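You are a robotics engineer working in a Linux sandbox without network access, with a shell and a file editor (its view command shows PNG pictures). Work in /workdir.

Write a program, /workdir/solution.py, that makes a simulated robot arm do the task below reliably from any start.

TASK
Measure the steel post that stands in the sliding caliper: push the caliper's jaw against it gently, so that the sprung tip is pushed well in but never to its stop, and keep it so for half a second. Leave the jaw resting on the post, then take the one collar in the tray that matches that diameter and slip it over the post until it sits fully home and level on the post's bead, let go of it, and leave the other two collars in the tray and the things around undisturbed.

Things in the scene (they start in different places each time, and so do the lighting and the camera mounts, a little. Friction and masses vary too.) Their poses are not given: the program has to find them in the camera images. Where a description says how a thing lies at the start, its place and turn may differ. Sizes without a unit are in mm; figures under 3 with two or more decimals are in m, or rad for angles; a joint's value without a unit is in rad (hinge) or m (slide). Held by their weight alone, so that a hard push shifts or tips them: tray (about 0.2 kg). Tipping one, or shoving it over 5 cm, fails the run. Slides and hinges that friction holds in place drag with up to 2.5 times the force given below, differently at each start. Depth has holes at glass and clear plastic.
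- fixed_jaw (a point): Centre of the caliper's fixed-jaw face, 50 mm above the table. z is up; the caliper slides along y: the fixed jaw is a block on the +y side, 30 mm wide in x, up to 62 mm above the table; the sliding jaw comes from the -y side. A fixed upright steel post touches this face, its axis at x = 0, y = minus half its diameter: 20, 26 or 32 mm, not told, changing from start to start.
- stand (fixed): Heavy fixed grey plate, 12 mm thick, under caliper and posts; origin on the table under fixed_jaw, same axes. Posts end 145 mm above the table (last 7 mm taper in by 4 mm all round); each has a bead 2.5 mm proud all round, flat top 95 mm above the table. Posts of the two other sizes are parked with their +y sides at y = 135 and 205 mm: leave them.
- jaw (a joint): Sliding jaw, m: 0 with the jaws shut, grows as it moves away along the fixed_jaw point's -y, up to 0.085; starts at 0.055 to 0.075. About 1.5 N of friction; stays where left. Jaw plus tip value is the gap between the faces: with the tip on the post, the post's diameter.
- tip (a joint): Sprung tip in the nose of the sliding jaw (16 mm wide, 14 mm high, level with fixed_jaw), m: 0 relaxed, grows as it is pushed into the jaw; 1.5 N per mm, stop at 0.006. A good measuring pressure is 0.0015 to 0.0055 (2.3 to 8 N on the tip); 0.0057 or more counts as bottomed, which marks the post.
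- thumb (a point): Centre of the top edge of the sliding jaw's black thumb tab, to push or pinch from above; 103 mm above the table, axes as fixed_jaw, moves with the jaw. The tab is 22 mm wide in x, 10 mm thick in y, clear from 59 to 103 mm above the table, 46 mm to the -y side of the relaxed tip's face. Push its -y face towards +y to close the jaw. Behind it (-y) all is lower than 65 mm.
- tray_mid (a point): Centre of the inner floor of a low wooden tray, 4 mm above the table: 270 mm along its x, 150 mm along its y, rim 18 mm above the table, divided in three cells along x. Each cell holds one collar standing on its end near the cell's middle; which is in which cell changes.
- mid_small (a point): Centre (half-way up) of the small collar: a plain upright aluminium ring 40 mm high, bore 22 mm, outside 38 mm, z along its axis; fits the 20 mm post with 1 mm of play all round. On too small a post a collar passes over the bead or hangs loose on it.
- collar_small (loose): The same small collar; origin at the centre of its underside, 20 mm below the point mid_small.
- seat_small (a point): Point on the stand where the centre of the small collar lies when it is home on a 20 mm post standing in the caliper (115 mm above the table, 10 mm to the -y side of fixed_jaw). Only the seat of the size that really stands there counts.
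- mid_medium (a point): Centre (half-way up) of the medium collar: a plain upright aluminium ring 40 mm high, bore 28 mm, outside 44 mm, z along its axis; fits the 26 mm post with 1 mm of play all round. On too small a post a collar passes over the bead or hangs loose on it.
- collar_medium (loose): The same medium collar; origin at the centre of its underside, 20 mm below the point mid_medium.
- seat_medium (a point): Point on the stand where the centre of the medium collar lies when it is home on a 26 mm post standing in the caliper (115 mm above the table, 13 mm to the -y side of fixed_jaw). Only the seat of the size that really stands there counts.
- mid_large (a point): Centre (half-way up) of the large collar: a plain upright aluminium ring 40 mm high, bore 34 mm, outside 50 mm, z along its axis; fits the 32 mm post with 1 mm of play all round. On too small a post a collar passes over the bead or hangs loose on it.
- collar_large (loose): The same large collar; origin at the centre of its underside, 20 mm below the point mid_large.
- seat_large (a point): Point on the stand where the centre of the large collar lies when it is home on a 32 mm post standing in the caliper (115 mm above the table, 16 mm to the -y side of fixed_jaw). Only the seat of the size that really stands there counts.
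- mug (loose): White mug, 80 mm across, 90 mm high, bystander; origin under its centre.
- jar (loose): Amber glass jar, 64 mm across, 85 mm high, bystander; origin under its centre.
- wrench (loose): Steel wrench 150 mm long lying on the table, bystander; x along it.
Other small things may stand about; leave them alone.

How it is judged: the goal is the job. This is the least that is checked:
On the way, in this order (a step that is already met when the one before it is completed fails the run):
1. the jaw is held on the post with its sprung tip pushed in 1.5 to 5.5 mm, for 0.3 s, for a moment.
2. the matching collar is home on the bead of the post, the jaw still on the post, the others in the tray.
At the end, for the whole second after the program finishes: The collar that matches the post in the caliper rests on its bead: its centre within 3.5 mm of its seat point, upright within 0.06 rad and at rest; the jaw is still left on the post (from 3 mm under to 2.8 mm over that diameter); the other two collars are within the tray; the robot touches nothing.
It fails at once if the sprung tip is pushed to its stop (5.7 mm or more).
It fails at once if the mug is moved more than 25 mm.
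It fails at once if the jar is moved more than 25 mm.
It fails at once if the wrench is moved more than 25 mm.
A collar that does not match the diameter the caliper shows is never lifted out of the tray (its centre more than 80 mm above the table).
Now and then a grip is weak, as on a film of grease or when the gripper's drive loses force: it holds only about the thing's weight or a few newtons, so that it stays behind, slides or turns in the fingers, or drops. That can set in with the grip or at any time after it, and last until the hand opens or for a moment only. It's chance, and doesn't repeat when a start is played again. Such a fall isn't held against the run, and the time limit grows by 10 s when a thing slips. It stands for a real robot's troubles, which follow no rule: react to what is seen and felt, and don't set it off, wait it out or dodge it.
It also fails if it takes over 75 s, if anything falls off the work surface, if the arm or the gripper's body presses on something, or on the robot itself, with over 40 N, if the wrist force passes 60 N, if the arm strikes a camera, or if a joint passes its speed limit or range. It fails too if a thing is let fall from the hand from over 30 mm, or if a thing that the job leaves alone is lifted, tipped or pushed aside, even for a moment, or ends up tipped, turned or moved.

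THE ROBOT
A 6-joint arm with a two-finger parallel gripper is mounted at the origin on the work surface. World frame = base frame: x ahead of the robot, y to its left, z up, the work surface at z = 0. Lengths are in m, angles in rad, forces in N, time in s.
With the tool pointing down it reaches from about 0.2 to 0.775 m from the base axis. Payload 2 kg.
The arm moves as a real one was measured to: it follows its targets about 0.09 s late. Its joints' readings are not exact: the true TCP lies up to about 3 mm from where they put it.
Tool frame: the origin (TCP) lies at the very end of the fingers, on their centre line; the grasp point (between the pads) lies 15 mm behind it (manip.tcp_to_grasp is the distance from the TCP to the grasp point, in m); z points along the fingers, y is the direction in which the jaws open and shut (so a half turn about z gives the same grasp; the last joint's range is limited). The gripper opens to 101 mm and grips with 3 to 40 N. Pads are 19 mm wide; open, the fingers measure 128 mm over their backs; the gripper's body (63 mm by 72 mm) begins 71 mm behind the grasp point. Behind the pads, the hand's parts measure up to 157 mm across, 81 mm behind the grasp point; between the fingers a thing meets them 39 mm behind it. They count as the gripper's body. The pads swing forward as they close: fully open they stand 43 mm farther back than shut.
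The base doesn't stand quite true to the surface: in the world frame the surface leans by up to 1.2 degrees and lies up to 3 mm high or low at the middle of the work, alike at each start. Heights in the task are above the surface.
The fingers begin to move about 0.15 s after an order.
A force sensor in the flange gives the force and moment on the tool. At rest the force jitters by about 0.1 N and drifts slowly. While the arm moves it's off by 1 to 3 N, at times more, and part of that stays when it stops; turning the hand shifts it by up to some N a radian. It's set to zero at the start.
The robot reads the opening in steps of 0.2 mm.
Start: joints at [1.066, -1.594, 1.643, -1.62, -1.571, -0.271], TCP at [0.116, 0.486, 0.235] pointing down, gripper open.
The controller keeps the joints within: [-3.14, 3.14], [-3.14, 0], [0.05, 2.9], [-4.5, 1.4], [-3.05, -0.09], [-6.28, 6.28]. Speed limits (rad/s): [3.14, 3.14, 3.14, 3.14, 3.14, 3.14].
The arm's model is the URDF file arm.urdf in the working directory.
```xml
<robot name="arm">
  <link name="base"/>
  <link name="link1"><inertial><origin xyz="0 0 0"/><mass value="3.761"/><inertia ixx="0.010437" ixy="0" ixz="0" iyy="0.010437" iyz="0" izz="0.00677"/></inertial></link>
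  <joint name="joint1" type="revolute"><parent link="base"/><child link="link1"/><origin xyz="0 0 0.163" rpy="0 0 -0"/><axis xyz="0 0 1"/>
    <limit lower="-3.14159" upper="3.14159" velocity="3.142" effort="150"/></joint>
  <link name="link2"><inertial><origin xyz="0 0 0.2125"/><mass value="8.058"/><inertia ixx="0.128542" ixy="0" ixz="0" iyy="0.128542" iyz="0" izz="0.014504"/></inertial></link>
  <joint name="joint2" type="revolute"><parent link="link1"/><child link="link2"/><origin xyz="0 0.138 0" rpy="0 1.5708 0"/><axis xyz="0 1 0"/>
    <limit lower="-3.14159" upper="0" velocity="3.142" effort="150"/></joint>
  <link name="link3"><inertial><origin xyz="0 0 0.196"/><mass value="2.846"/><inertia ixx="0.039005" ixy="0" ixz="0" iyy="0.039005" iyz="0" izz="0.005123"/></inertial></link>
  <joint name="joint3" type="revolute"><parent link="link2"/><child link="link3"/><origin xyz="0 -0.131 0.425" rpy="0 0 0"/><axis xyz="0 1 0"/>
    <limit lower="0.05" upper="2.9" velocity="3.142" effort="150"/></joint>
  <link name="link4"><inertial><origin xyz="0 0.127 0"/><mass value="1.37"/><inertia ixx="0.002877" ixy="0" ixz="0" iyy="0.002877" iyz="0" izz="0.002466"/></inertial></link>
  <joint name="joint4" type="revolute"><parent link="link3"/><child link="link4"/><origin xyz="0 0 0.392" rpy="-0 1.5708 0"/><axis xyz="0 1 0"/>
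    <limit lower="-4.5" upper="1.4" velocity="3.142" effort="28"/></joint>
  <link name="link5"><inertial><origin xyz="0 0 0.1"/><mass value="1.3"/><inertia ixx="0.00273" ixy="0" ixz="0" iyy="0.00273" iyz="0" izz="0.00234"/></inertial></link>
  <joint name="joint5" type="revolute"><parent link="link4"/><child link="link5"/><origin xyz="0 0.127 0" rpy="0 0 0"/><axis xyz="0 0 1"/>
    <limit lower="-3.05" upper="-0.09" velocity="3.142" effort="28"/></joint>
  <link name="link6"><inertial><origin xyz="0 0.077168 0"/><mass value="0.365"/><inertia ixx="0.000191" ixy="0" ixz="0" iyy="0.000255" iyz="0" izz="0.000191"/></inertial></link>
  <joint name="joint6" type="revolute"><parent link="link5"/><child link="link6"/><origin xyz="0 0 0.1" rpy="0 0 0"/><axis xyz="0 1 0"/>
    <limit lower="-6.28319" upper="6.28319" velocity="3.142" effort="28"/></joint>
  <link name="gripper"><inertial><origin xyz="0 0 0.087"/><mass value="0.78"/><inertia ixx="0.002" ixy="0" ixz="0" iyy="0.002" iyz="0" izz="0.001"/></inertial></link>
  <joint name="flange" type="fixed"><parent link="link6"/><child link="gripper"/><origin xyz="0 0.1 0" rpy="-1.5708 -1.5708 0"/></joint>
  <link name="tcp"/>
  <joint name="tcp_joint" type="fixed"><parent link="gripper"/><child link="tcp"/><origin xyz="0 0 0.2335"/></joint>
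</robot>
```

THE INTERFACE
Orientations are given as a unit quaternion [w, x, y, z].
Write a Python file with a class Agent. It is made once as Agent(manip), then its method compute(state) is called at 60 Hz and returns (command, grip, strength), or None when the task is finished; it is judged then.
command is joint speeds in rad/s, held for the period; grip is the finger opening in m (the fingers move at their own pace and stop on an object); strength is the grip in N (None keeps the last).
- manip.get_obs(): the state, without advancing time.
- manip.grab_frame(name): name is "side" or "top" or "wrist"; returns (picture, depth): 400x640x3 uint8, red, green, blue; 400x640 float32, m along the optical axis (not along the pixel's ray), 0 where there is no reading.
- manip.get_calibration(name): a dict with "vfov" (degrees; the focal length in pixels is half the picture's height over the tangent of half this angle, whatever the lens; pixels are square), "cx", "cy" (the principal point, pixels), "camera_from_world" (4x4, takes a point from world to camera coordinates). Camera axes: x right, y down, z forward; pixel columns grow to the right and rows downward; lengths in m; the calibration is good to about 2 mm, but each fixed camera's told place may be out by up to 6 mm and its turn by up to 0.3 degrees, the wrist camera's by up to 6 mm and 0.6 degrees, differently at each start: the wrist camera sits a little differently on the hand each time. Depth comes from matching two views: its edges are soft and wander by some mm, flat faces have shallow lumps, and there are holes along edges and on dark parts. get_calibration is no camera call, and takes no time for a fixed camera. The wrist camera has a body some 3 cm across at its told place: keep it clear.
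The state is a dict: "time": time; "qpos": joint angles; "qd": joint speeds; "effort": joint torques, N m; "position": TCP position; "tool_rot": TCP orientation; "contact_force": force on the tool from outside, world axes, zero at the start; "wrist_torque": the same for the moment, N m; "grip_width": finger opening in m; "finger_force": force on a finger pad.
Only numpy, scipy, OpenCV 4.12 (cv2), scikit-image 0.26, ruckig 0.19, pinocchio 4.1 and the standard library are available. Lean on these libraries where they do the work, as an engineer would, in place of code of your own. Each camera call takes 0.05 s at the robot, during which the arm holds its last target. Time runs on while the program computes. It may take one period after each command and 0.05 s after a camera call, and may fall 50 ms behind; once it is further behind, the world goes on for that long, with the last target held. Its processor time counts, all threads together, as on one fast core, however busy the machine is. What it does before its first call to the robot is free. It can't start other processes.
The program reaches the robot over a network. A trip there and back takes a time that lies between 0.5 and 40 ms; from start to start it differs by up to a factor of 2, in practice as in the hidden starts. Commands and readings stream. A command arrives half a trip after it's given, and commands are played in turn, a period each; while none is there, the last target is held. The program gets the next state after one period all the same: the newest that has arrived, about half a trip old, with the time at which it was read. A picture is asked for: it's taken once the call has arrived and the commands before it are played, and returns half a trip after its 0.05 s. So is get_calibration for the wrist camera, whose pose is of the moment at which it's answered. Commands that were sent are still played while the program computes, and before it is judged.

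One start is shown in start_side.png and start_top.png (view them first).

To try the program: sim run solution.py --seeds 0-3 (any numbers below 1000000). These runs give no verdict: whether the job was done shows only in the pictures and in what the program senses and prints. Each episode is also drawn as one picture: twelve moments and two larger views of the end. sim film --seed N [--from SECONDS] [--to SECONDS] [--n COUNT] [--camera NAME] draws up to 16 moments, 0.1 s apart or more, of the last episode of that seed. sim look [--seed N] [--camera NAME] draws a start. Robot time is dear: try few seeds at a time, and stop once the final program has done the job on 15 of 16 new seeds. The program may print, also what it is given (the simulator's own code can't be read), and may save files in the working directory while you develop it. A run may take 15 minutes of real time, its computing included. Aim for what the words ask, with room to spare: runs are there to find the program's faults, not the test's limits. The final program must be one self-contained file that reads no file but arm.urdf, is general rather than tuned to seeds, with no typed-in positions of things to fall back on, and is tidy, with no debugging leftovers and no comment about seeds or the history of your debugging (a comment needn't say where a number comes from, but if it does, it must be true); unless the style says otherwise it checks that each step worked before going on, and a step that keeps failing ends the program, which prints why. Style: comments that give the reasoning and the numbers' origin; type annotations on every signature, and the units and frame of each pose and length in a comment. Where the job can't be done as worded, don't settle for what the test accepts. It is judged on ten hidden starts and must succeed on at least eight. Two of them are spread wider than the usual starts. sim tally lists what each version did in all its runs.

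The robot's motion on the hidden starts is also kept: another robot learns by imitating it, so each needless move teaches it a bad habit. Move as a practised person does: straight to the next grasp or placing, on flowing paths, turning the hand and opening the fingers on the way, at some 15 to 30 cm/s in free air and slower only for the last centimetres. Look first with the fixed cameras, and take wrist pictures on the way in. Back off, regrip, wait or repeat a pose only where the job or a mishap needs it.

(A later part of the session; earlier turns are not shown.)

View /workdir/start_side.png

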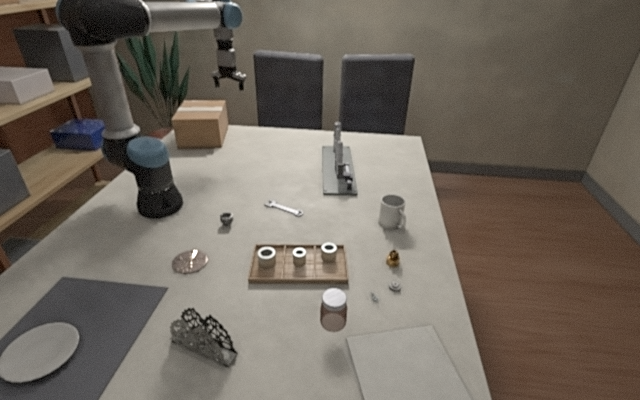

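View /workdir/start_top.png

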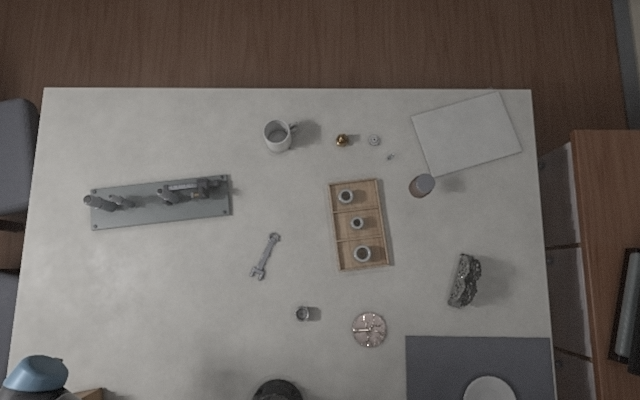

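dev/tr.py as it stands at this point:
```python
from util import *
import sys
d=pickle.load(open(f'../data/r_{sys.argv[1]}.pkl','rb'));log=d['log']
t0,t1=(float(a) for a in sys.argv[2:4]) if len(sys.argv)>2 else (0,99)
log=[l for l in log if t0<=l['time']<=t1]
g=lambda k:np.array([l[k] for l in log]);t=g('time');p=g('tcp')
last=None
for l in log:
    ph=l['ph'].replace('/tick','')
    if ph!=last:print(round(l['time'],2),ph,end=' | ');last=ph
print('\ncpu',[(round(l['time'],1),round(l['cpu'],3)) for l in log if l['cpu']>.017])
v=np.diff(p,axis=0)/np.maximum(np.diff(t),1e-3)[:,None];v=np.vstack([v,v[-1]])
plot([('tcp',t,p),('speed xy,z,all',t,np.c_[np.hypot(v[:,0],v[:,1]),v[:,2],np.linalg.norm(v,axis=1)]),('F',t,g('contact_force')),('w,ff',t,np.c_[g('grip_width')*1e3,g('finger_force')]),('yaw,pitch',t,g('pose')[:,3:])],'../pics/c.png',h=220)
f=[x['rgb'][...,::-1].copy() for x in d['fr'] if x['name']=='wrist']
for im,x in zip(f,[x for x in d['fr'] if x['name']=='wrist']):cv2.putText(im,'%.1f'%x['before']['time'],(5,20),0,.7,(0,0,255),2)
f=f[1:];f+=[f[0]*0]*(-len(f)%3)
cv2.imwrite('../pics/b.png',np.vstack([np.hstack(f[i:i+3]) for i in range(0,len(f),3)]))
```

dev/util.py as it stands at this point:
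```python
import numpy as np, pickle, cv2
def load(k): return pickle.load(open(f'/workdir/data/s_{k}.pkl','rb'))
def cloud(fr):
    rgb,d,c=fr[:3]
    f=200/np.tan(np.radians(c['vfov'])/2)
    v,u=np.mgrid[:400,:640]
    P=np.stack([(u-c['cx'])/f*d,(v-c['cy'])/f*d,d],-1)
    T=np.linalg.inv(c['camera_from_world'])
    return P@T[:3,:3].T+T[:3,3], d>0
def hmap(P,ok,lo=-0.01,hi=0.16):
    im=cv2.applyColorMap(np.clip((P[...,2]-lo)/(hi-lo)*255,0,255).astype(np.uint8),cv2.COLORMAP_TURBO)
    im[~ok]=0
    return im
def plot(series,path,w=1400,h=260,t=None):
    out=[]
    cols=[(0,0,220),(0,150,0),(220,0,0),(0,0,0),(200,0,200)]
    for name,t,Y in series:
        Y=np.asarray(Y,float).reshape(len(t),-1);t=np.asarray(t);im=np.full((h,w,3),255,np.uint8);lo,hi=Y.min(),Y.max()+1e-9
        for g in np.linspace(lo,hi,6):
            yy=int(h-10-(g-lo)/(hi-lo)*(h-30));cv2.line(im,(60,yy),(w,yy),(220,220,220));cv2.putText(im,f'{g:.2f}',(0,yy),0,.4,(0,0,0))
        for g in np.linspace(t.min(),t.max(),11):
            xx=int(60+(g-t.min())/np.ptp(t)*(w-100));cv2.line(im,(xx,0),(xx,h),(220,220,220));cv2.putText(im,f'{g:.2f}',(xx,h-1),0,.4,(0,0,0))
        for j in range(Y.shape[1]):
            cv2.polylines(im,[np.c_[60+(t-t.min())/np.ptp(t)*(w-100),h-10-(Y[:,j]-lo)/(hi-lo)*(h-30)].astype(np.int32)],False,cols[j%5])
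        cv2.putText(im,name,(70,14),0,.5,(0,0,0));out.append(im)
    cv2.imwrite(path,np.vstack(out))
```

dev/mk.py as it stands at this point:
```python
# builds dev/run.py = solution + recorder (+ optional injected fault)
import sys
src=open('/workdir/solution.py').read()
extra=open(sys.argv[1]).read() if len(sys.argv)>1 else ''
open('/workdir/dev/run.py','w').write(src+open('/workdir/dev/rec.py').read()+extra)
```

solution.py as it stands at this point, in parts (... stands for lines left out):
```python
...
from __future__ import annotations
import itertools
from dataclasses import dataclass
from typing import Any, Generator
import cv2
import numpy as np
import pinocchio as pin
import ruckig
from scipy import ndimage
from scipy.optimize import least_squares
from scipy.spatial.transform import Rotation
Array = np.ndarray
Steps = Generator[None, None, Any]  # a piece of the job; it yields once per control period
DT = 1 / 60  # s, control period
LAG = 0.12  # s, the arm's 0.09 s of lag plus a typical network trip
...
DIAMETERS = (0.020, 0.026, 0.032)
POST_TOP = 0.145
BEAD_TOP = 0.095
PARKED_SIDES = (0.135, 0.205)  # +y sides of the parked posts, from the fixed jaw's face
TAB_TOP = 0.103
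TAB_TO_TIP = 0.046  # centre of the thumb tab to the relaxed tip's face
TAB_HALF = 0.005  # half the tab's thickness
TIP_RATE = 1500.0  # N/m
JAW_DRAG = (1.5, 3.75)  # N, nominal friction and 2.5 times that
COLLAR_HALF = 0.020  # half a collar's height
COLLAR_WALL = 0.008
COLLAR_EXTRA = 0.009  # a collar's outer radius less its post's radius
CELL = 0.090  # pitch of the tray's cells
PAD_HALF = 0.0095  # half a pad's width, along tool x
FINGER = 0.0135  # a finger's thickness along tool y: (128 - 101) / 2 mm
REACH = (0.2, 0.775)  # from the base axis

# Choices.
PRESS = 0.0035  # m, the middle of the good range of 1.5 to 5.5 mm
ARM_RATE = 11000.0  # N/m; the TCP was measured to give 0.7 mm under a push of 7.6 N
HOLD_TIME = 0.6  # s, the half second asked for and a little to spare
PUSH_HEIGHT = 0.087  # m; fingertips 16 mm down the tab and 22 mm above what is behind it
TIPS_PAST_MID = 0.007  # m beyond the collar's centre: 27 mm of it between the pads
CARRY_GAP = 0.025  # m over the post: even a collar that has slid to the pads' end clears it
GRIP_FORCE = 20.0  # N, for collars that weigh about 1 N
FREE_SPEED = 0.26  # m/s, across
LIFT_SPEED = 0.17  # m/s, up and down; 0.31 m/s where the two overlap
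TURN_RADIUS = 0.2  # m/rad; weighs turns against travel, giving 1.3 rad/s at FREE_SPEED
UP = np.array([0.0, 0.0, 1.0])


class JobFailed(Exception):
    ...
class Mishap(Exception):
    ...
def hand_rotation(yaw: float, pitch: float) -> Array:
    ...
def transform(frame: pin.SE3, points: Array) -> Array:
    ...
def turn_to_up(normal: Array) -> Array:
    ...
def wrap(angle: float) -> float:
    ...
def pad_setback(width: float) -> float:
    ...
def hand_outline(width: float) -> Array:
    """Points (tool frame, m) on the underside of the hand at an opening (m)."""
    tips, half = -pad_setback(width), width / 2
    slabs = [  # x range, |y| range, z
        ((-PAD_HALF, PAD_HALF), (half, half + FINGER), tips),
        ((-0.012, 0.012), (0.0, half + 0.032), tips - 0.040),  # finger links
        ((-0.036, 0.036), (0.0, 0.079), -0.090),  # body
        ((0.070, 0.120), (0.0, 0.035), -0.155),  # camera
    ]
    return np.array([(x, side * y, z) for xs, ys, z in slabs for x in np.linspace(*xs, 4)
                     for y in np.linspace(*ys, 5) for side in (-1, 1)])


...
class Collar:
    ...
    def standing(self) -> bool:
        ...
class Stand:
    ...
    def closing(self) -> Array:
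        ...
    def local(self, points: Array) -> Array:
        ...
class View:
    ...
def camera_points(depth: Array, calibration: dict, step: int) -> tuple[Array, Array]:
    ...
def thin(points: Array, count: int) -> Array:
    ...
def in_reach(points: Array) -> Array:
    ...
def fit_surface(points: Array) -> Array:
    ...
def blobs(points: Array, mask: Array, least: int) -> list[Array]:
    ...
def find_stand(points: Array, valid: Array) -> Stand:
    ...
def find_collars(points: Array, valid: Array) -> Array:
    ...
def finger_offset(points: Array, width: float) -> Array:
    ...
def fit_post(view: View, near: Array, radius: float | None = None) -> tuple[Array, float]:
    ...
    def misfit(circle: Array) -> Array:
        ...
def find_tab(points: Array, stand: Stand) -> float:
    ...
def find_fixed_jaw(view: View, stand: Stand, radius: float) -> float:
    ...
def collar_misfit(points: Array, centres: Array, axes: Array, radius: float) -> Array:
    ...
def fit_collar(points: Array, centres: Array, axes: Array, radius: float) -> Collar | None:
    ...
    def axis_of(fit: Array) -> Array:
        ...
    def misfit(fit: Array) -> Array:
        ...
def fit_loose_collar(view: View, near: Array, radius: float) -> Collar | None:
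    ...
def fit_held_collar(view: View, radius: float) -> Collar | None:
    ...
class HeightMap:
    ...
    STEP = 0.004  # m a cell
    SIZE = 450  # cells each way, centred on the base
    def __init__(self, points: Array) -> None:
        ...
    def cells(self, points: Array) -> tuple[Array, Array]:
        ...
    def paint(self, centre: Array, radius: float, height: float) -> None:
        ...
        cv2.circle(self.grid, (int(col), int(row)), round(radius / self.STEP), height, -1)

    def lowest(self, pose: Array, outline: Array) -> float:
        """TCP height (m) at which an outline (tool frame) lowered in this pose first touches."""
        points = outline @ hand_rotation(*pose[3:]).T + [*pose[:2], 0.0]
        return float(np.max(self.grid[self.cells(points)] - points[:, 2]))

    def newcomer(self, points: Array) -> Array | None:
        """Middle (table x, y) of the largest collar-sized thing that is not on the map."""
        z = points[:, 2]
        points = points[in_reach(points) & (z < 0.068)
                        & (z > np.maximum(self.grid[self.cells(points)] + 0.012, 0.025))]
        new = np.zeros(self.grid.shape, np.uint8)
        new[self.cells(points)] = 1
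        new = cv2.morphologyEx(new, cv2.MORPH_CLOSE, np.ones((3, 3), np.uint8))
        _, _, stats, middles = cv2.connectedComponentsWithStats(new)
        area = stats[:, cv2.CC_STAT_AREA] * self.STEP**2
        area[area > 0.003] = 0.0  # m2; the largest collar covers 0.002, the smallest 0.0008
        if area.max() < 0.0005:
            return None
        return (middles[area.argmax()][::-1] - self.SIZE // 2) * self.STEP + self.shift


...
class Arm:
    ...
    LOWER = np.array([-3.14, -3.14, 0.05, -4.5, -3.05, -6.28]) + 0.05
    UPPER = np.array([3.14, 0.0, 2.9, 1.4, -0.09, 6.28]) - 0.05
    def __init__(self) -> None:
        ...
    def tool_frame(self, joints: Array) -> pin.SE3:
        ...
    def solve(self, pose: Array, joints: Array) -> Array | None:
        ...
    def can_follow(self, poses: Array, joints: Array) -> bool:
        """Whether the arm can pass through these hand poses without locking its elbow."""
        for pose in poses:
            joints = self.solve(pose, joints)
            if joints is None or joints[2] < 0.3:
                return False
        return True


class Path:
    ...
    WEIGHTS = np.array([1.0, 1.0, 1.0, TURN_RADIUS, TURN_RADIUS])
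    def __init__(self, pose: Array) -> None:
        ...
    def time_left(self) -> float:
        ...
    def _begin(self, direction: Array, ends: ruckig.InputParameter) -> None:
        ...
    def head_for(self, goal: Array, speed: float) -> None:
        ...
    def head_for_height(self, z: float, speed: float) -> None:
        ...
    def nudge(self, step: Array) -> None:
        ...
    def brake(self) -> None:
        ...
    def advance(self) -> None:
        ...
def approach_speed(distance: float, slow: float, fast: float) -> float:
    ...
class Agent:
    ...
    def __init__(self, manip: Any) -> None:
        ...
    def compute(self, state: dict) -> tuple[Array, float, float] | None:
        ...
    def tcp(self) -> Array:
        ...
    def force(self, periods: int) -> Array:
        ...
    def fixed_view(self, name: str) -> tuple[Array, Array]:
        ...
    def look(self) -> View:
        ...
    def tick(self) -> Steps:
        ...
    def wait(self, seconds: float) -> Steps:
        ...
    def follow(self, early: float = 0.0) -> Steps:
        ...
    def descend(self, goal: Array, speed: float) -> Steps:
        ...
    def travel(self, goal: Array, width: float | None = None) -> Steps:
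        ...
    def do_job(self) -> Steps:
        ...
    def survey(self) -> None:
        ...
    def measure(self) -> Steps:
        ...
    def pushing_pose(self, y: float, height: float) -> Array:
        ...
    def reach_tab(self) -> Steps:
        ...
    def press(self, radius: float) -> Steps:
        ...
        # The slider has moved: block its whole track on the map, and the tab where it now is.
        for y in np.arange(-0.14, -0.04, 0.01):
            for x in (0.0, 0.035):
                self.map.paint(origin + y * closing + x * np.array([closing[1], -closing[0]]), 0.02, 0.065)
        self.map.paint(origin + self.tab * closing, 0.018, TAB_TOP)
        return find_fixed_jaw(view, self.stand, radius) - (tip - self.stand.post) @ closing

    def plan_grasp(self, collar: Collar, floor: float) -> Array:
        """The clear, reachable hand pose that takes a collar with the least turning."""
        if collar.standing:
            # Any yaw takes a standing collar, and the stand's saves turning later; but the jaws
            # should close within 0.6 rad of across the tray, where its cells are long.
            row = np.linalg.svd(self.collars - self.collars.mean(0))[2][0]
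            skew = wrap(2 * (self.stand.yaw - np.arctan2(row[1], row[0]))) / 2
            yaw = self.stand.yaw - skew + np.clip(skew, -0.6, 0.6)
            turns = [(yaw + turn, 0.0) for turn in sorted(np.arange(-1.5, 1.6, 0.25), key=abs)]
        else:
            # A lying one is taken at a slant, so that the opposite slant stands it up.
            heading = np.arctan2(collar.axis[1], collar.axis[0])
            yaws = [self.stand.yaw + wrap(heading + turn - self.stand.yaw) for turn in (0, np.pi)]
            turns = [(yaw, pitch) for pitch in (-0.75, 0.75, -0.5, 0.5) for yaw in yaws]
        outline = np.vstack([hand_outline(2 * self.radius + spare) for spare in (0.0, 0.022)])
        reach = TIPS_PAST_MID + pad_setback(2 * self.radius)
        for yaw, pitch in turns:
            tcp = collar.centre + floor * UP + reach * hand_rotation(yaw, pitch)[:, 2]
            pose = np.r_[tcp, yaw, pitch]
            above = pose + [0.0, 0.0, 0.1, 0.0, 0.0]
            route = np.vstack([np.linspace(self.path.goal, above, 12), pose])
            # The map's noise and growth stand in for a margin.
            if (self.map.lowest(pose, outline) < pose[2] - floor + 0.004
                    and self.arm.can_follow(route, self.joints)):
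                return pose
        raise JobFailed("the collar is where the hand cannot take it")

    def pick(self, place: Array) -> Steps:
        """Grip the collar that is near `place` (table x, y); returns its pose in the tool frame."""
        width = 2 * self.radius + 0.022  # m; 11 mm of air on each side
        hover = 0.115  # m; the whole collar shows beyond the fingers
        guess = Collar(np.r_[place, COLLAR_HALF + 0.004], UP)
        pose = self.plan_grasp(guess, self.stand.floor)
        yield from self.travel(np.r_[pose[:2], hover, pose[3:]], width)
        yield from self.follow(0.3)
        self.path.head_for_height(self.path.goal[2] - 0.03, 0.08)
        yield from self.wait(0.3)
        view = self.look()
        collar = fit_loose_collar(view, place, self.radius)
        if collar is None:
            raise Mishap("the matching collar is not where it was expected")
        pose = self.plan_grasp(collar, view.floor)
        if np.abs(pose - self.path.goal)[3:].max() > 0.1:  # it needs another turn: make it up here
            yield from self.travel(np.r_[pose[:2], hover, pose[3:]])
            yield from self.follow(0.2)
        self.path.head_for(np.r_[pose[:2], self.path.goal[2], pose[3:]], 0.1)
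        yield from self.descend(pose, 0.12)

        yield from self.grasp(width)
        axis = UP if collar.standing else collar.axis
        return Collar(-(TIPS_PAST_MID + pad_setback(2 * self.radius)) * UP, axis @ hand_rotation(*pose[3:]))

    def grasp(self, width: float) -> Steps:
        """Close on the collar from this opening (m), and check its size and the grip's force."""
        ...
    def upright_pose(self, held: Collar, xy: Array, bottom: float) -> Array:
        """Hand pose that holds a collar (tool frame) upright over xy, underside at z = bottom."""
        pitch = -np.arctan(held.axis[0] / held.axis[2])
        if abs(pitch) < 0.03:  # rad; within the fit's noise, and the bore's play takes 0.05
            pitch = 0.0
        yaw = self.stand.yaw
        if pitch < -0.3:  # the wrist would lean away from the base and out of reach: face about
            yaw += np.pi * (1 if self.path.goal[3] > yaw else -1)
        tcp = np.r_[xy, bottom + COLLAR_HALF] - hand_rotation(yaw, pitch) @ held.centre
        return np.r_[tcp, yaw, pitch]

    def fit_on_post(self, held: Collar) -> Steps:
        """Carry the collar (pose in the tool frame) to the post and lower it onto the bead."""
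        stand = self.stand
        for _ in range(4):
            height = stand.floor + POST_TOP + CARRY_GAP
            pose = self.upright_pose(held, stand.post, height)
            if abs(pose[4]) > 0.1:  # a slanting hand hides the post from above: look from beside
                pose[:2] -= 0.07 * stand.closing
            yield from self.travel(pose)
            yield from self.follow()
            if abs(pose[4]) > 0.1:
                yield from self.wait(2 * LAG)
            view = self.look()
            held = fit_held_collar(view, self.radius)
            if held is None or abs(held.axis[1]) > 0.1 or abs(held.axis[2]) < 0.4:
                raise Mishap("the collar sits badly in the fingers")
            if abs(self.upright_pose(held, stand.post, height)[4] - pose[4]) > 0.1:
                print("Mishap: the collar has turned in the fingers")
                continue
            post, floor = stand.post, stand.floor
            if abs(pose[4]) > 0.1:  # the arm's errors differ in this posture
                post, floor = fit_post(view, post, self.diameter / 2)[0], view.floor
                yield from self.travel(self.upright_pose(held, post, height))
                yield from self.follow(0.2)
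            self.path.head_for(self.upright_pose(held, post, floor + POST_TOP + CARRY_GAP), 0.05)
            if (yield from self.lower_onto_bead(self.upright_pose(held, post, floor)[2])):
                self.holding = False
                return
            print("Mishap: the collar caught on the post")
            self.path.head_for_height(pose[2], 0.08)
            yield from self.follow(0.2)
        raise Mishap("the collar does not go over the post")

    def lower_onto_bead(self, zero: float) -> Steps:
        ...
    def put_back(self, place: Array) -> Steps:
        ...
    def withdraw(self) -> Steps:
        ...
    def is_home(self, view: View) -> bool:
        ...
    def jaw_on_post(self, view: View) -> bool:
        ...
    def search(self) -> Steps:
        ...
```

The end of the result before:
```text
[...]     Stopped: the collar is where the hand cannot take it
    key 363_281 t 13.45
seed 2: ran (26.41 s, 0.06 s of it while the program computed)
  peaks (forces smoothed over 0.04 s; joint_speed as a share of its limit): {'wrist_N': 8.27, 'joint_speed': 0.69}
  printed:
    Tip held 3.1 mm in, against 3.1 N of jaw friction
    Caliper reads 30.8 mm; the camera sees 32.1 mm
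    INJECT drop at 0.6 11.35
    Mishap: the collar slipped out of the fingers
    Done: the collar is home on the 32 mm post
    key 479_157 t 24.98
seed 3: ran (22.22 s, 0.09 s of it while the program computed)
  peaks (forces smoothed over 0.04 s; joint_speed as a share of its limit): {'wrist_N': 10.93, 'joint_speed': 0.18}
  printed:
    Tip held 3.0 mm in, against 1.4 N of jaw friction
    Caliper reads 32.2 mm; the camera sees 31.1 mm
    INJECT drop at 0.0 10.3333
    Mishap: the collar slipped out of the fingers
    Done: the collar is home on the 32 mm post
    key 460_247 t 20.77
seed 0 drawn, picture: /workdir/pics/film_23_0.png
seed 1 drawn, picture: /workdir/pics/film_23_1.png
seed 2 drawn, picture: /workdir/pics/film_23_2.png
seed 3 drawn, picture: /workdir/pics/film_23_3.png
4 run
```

```bash
cd /workdir/dev; python3 tr.py 479_157; python3 -c "
from util import *
r=[]
for k in ('498_192','363_281'):
    d=pickle.load(open(f'../data/r_{k}.pkl','rb'));r.append(d['fr'][-1]['rgb'][...,::-1])
cv2.imwrite('../pics/a.png',np.hstack(r))"
```

View /workdir/pics/a.png

View /workdir/pics/b.png

View /workdir/pics/film_23_2.png

View /workdir/pics/film_23_0.png

```text
0.0 measure/reach_tab/travel/wait | 0.44 measure/reach_tab/follow | 2.66 measure/reach_tab/wait | 2.96 measure/reach_tab/descend | 3.89 measure/press | 5.44 measure/press/follow | 5.62 measure/press/wait | 6.4 measure/follow | 6.82 pick/travel | 7.0 pick/travel/wait | 7.25 pick/follow | 8.25 pick/wait | 8.55 pick/descend | 9.58 pick/grasp | 9.97 fit_on_post/travel | 10.18 fit_on_post/follow | 11.95 follow | 12.1 withdraw | 12.68 withdraw/wait | 12.8 search/wait | 13.37 pick/travel/wait | 13.68 pick/follow | 14.43 pick/wait | 14.73 pick/follow | 15.62 pick/descend | 16.79 pick/grasp | 17.18 fit_on_post/travel | 17.66 fit_on_post/follow | 20.82 fit_on_post/wait | 21.06 fit_on_post/follow | 21.65 fit_on_post/lower_onto_bead | 23.95 withdraw | 24.17 withdraw/follow | 24.87 withdraw/wait | 
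cpu [(0.0, 0.19), (3.0, 0.058), (6.0, 0.03), (8.6, 0.043), (12.8, 0.035), (13.4, 0.061), (14.7, 0.055), (21.1, 0.05)]
```

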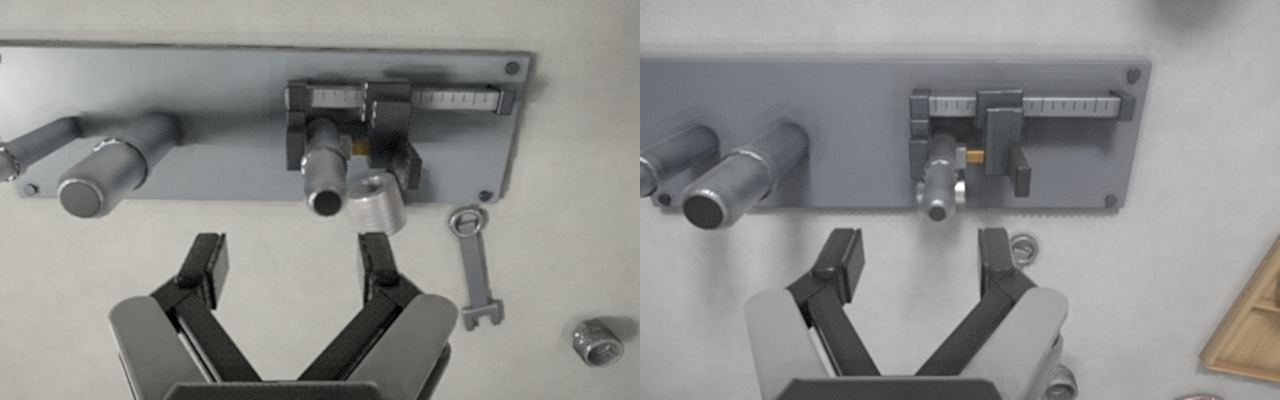

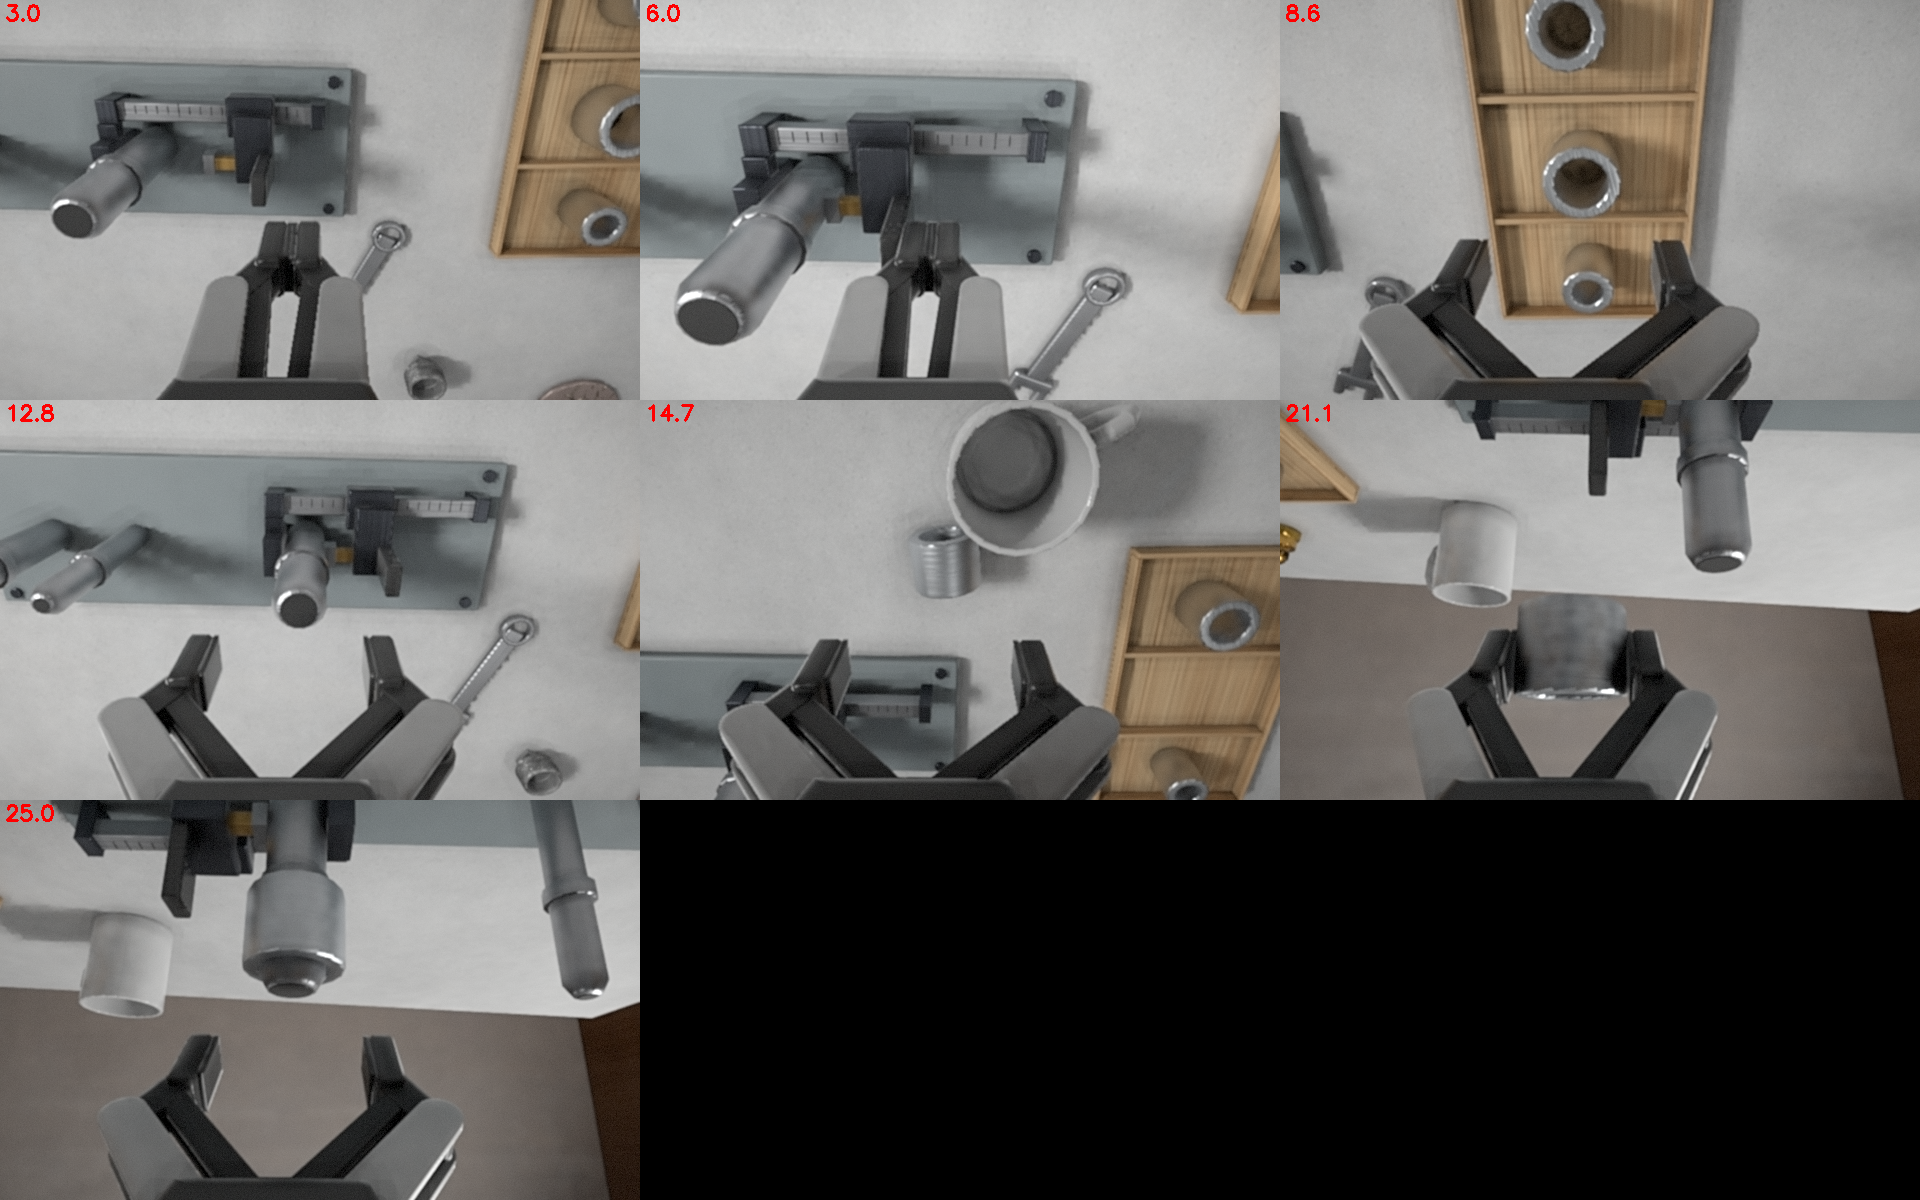

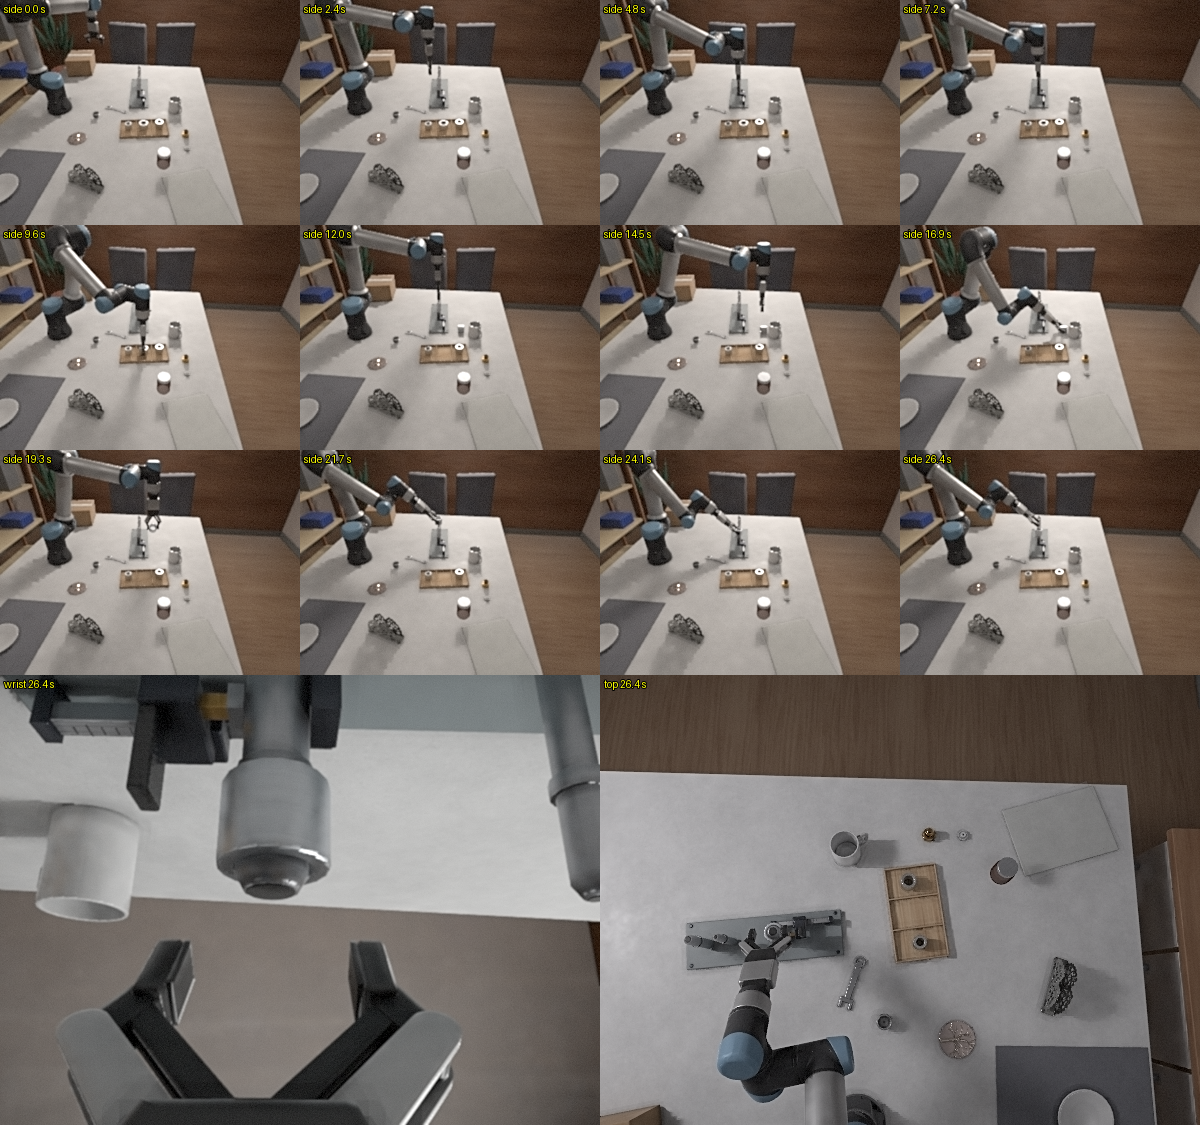

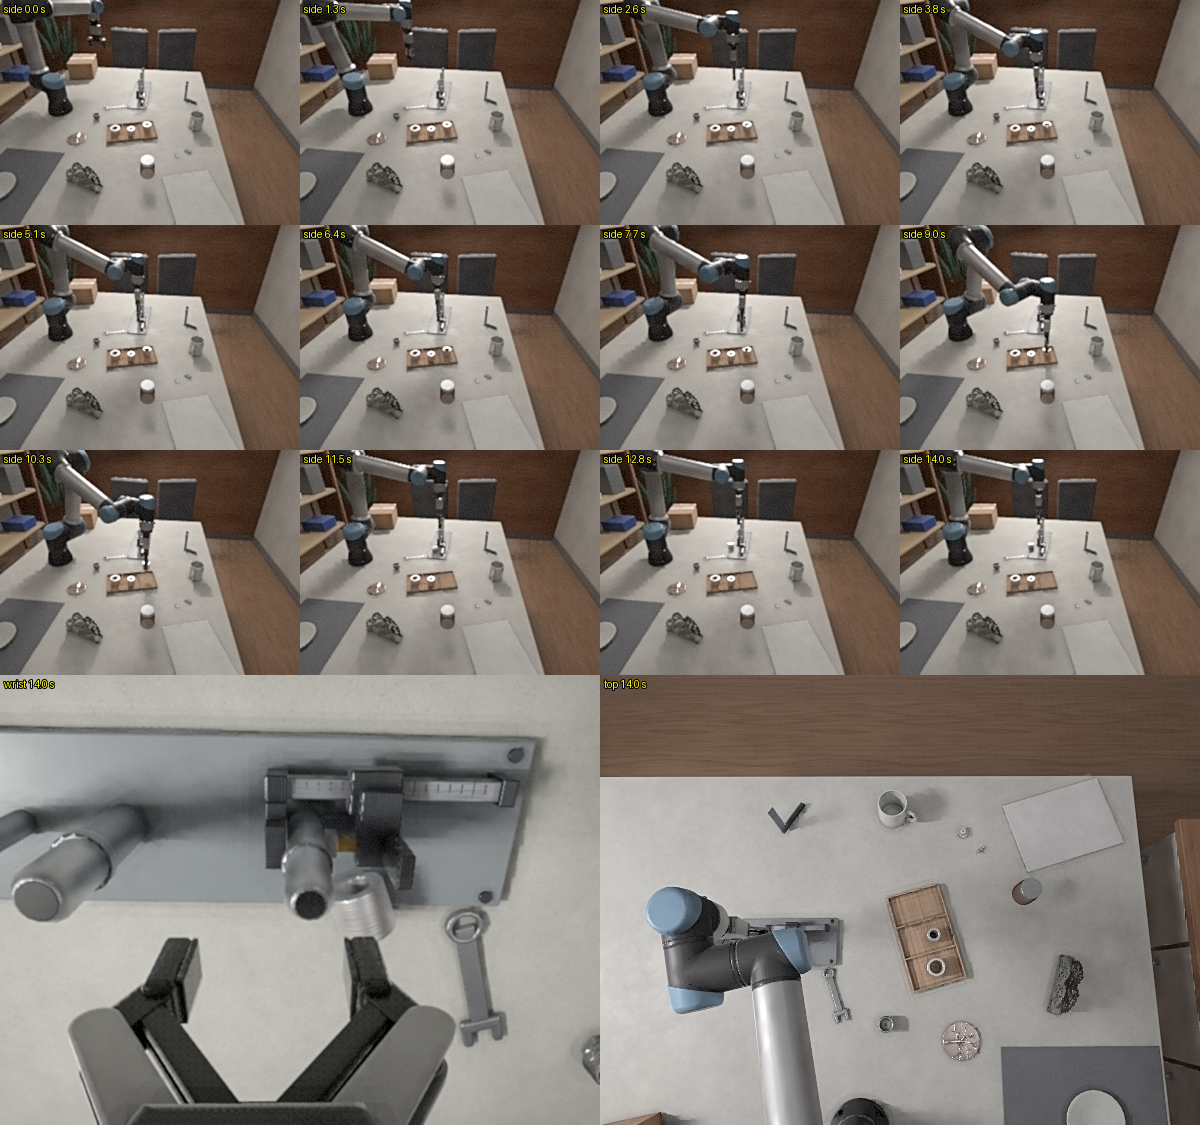

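```bash
cd /workdir; python3 - <<'E'
s=open('solution.py').read()
def rep(a,b):
    global s
    assert s.count(a)==1,a
    s=s.replace(a,b)
rep("""        ((-0.012, 0.012), (0.0, half + 0.032), tips - 0.040),  # finger links
        ((-0.036, 0.036), (0.0, 0.079), -0.090),  # body
        ((0.070, 0.120), (0.0, 0.035), -0.155),  # camera
    ]
""","""        ((-0.012, 0.012), (0.0, half + 0.032), tips - 0.040),  # finger links
        ((-0.036, 0.036), (0.0, 0.079), -0.090),  # body
        ((0.070, 0.120), (0.0, 0.035), -0.155),  # camera
    ] + [((-0.05, 0.05), (0.0, 0.05), z) for z in np.arange(-0.13, -0.34, -0.04)]  # up to the wrist
""")
rep("""            if joints is None or joints[2] < 0.3:
""","""            if joints is None or not 0.3 < joints[2] < 2.6:
""")
rep("without locking its elbow.","with its elbow well off both ends.")
rep("""    def newcomer(""","""    def hides(self, place: Array, heading: float) -> bool:
        \"\"\"Whether something tall stands just beside a place (table x, y) in this heading.\"\"\"
        way = np.outer(np.linspace(0.025, 0.065, 6), [np.cos(heading), np.sin(heading)])
        return bool(self.grid[self.cells(place + way)].max() > 0.08)

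    def newcomer(""")
a=s.index("    def plan_grasp");b=s.index("        yield from self.grasp(width)")
s=s[:a]+'''    def plan_grasp(self, collar: Collar, floor: float) -> Array | None:
        """The clear, reachable hand pose that takes a collar with the least turning, if any."""
        if collar.standing:
            # Any yaw takes a standing collar, and the stand's saves turning later; but the jaws
            # should close within 0.6 rad of across the tray, where its cells are long.
            row = np.linalg.svd(self.collars - self.collars.mean(0))[2][0]
            skew = wrap(2 * (self.stand.yaw - np.arctan2(row[1], row[0]))) / 2
            best = self.stand.yaw - skew + np.clip(skew, -0.6, 0.6)
            yaws = best + np.array(sorted(np.arange(-12, 12) * np.pi / 12, key=abs))
            pitches = (0.0, 0.4, -0.4, 0.75, -0.75)  # a slant reaches in beside a post
        else:
            # A lying one is taken at a slant, so that the opposite slant stands it up.
            heading = np.arctan2(collar.axis[1], collar.axis[0])
            yaws = self.stand.yaw + np.array(sorted(
                (wrap(heading + turn - self.stand.yaw) for turn in (0.0, np.pi)), key=abs))
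            pitches = (-0.75, 0.75, -0.5, 1.0, 0.5)
        outline = np.vstack([hand_outline(2 * self.radius + air) for air in (0.0, 2 * GRASP_AIR)])
        for pitch, yaw in itertools.product(pitches, yaws):
            tcp = collar.centre + floor * UP + self.grasp_depth * hand_rotation(yaw, pitch)[:, 2]
            pose = np.r_[tcp, yaw, pitch]
            # The map errs high (it keeps the highest noisy point), so 4 mm into it is still clear.
            if self.map.lowest(pose, outline) < pose[2] - floor + 0.004 and self.reachable(pose):
                return pose
        return None

    @property
    def grasp_depth(self) -> float:
        """How far (m) the TCP goes past the collar's centre."""
        return TIPS_PAST_MID + pad_setback(2 * self.radius)

    def reachable(self, pose: Array) -> bool:
        """Whether the arm can go from its present goal to above a hand pose, and down to it."""
        above = pose + [0.0, 0.0, 0.1, 0.0, 0.0]
        route = np.vstack([np.linspace(self.path.goal, above, 12), pose])
        return self.arm.can_follow(route, self.joints)

    def pick(self, place: Array) -> Steps:
        """Grip the collar that is near `place` (table x, y); returns its pose in the tool frame."""
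        width = 2 * (self.radius + GRASP_AIR)
        likely = self.plan_grasp(Collar(np.r_[place, COLLAR_HALF + 0.004], UP), self.stand.floor)
        yaw = self.stand.yaw if likely is None else likely[3]
        # The camera looks in from the side that the hand heads to, so that side must be open.
        yaw += min((0.0, 1.0, -1.0, 2.0, -2.0), key=lambda turn: self.map.hides(place, yaw + turn))
        hover = np.r_[place, 0.115, yaw, 0.0]  # the whole collar shows beyond the fingers
        if not self.reachable(hover):
            raise JobFailed("the collar is out of reach")
        yield from self.travel(hover, width)
        yield from self.follow(0.3)
        clear = self.map.lowest(hover, hand_outline(width)) + 0.015
        self.path.head_for_height(max(hover[2] - 0.03, clear), 0.08)
        yield from self.wait(0.3)
        view = self.look()
        collar = fit_loose_collar(view, place, self.radius)
        if collar is None:
            raise Mishap("the matching collar is not where it was expected")
        pose = self.plan_grasp(collar, view.floor)
        if pose is None:
            raise JobFailed("the collar lies where the hand cannot take it")
        above = np.r_[pose[:2], self.path.goal[2], pose[3:]]
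        if np.linalg.norm((above - self.path.goal) * Path.WEIGHTS) < GRASP_AIR:
            self.path.head_for(above, 0.1)  # small enough to make on the way down
        else:
            yield from self.travel(above)
            yield from self.follow(0.15)
        yield from self.descend(pose, 0.12)
'''+s[b:]
rep("""        return Collar(-(TIPS_PAST_MID + pad_setback(2 * self.radius)) * UP, axis @ hand_rotation(*pose[3:]))
""","""        return Collar(np.array([0.0, 0.0, -self.grasp_depth]), axis @ hand_rotation(*pose[3:]))
""")
rep("CARRY_GAP =","GRASP_AIR = 0.011  # m between each open pad and the collar\nCARRY_GAP =")
a=s.index("        yaw = self.stand.yaw\n        if pitch < -0.3");b=s.index("    def fit_on_post")
s=s[:a]+'''        # The jaws stay along the caliper. A slanting hand may have to face about, so that its
        # wrist leans to the side that is free and in reach.
        yaws = self.stand.yaw + np.pi * np.array([0, 1, -1] if abs(pitch) > SLANT else [0])
        body = hand_outline(2 * self.radius)
        body = body[body[:, 2] < -0.1]
        for yaw in sorted(yaws, key=lambda yaw: abs(yaw - self.path.goal[3])):
            tcp = np.r_[xy, bottom + COLLAR_HALF] - hand_rotation(yaw, pitch) @ held.centre
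            pose = np.r_[tcp, yaw, pitch]
            home = pose + [0.0, 0.0, BEAD_TOP - bottom, 0.0, 0.0]
            if len(yaws) == 1 or (self.map.lowest(home, body) < home[2] and self.reachable(home)):
                return pose
        raise Mishap("the collar cannot be stood up over the post in this grip")

'''+s[b:]
s=s.replace("abs(pose[4]) > 0.1:","abs(pose[4]) > SLANT:")
rep("[4] - pose[4]) > 0.1:","[4] - pose[4]) > SLANT:")
rep("GRIP_FORCE =","SLANT = 0.1  # rad of pitch from which the hand counts as slanting\nGRIP_FORCE =")
open('solution.py','w').write(s)
E
python3 dev/mk.py dev/f_drop.py; sim run dev/run.py --seeds 0,1,4,5
```

```text
seed 0: ran (15.37 s, 0.08 s of it while the program computed)
  peaks (forces smoothed over 0.04 s; joint_speed as a share of its limit): {'wrist_N': 7.88, 'joint_speed': 0.34}
  printed:
    Tip held 3.0 mm in, against 3.4 N of jaw friction
    Caliper reads 26.1 mm; the camera sees 25.1 mm
    INJECT drop at 0.45 10.8917
    Mishap: the collar slipped out of the fingers
    Stopped: the collar lies where the hand cannot take it
    key 498_192 t 13.93
seed 1: ran (18.38 s, 0.17 s of it while the program computed)
  peaks (forces smoothed over 0.04 s; joint_speed as a share of its limit): {'wrist_N': 8.18, 'joint_speed': 0.41}
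  printed:
    Tip held 3.0 mm in, against 3.1 N of jaw friction
    Caliper reads 19.5 mm; the camera sees 19.0 mm
    INJECT drop at 0.6 11.9667
    Mishap: the collar slipped out of the fingers
    Mishap: the matching collar is not where it was expected
    Stopped: the collar lies where the hand cannot take it
    key 363_281 t 16.9
seed 4: ran (21.72 s, 0.08 s of it while the program computed)
  peaks (forces smoothed over 0.04 s; joint_speed as a share of its limit): {'wrist_N': 6.65, 'joint_speed': 0.18}
  printed:
    Tip held 3.0 mm in, against 1.5 N of jaw friction
    Caliper reads 20.0 mm; the camera sees 19.4 mm
    INJECT drop at 0.0 10.3333
    Mishap: the collar slipped out of the fingers
    Done: the collar is home on the 20 mm post
    key 520_119 t 20.27
seed 5: ran (37.4 s, 0.12 s of it while the program computed)
  peaks (forces smoothed over 0.04 s; joint_speed as a share of its limit): {'wrist_N': 10.35, 'joint_speed': 0.6}
  printed:
    Tip held 3.5 mm in, against 3.1 N of jaw friction
    Caliper reads 25.8 mm; the camera sees 25.5 mm
    INJECT drop at 0.6 12.0333
    Mishap: the collar slipped out of the fingers
    Mishap: the wrist camera does not show the post
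    Done: the collar is home on the 26 mm post
    key 679_187 t 35.92
seed 0 drawn, picture: /workdir/pics/film_27_0.png
seed 1 drawn, picture: /workdir/pics/film_27_1.png
seed 4 drawn, picture: /workdir/pics/film_27_4.png
seed 5 drawn, picture: /workdir/pics/film_27_5.png
4 run
```

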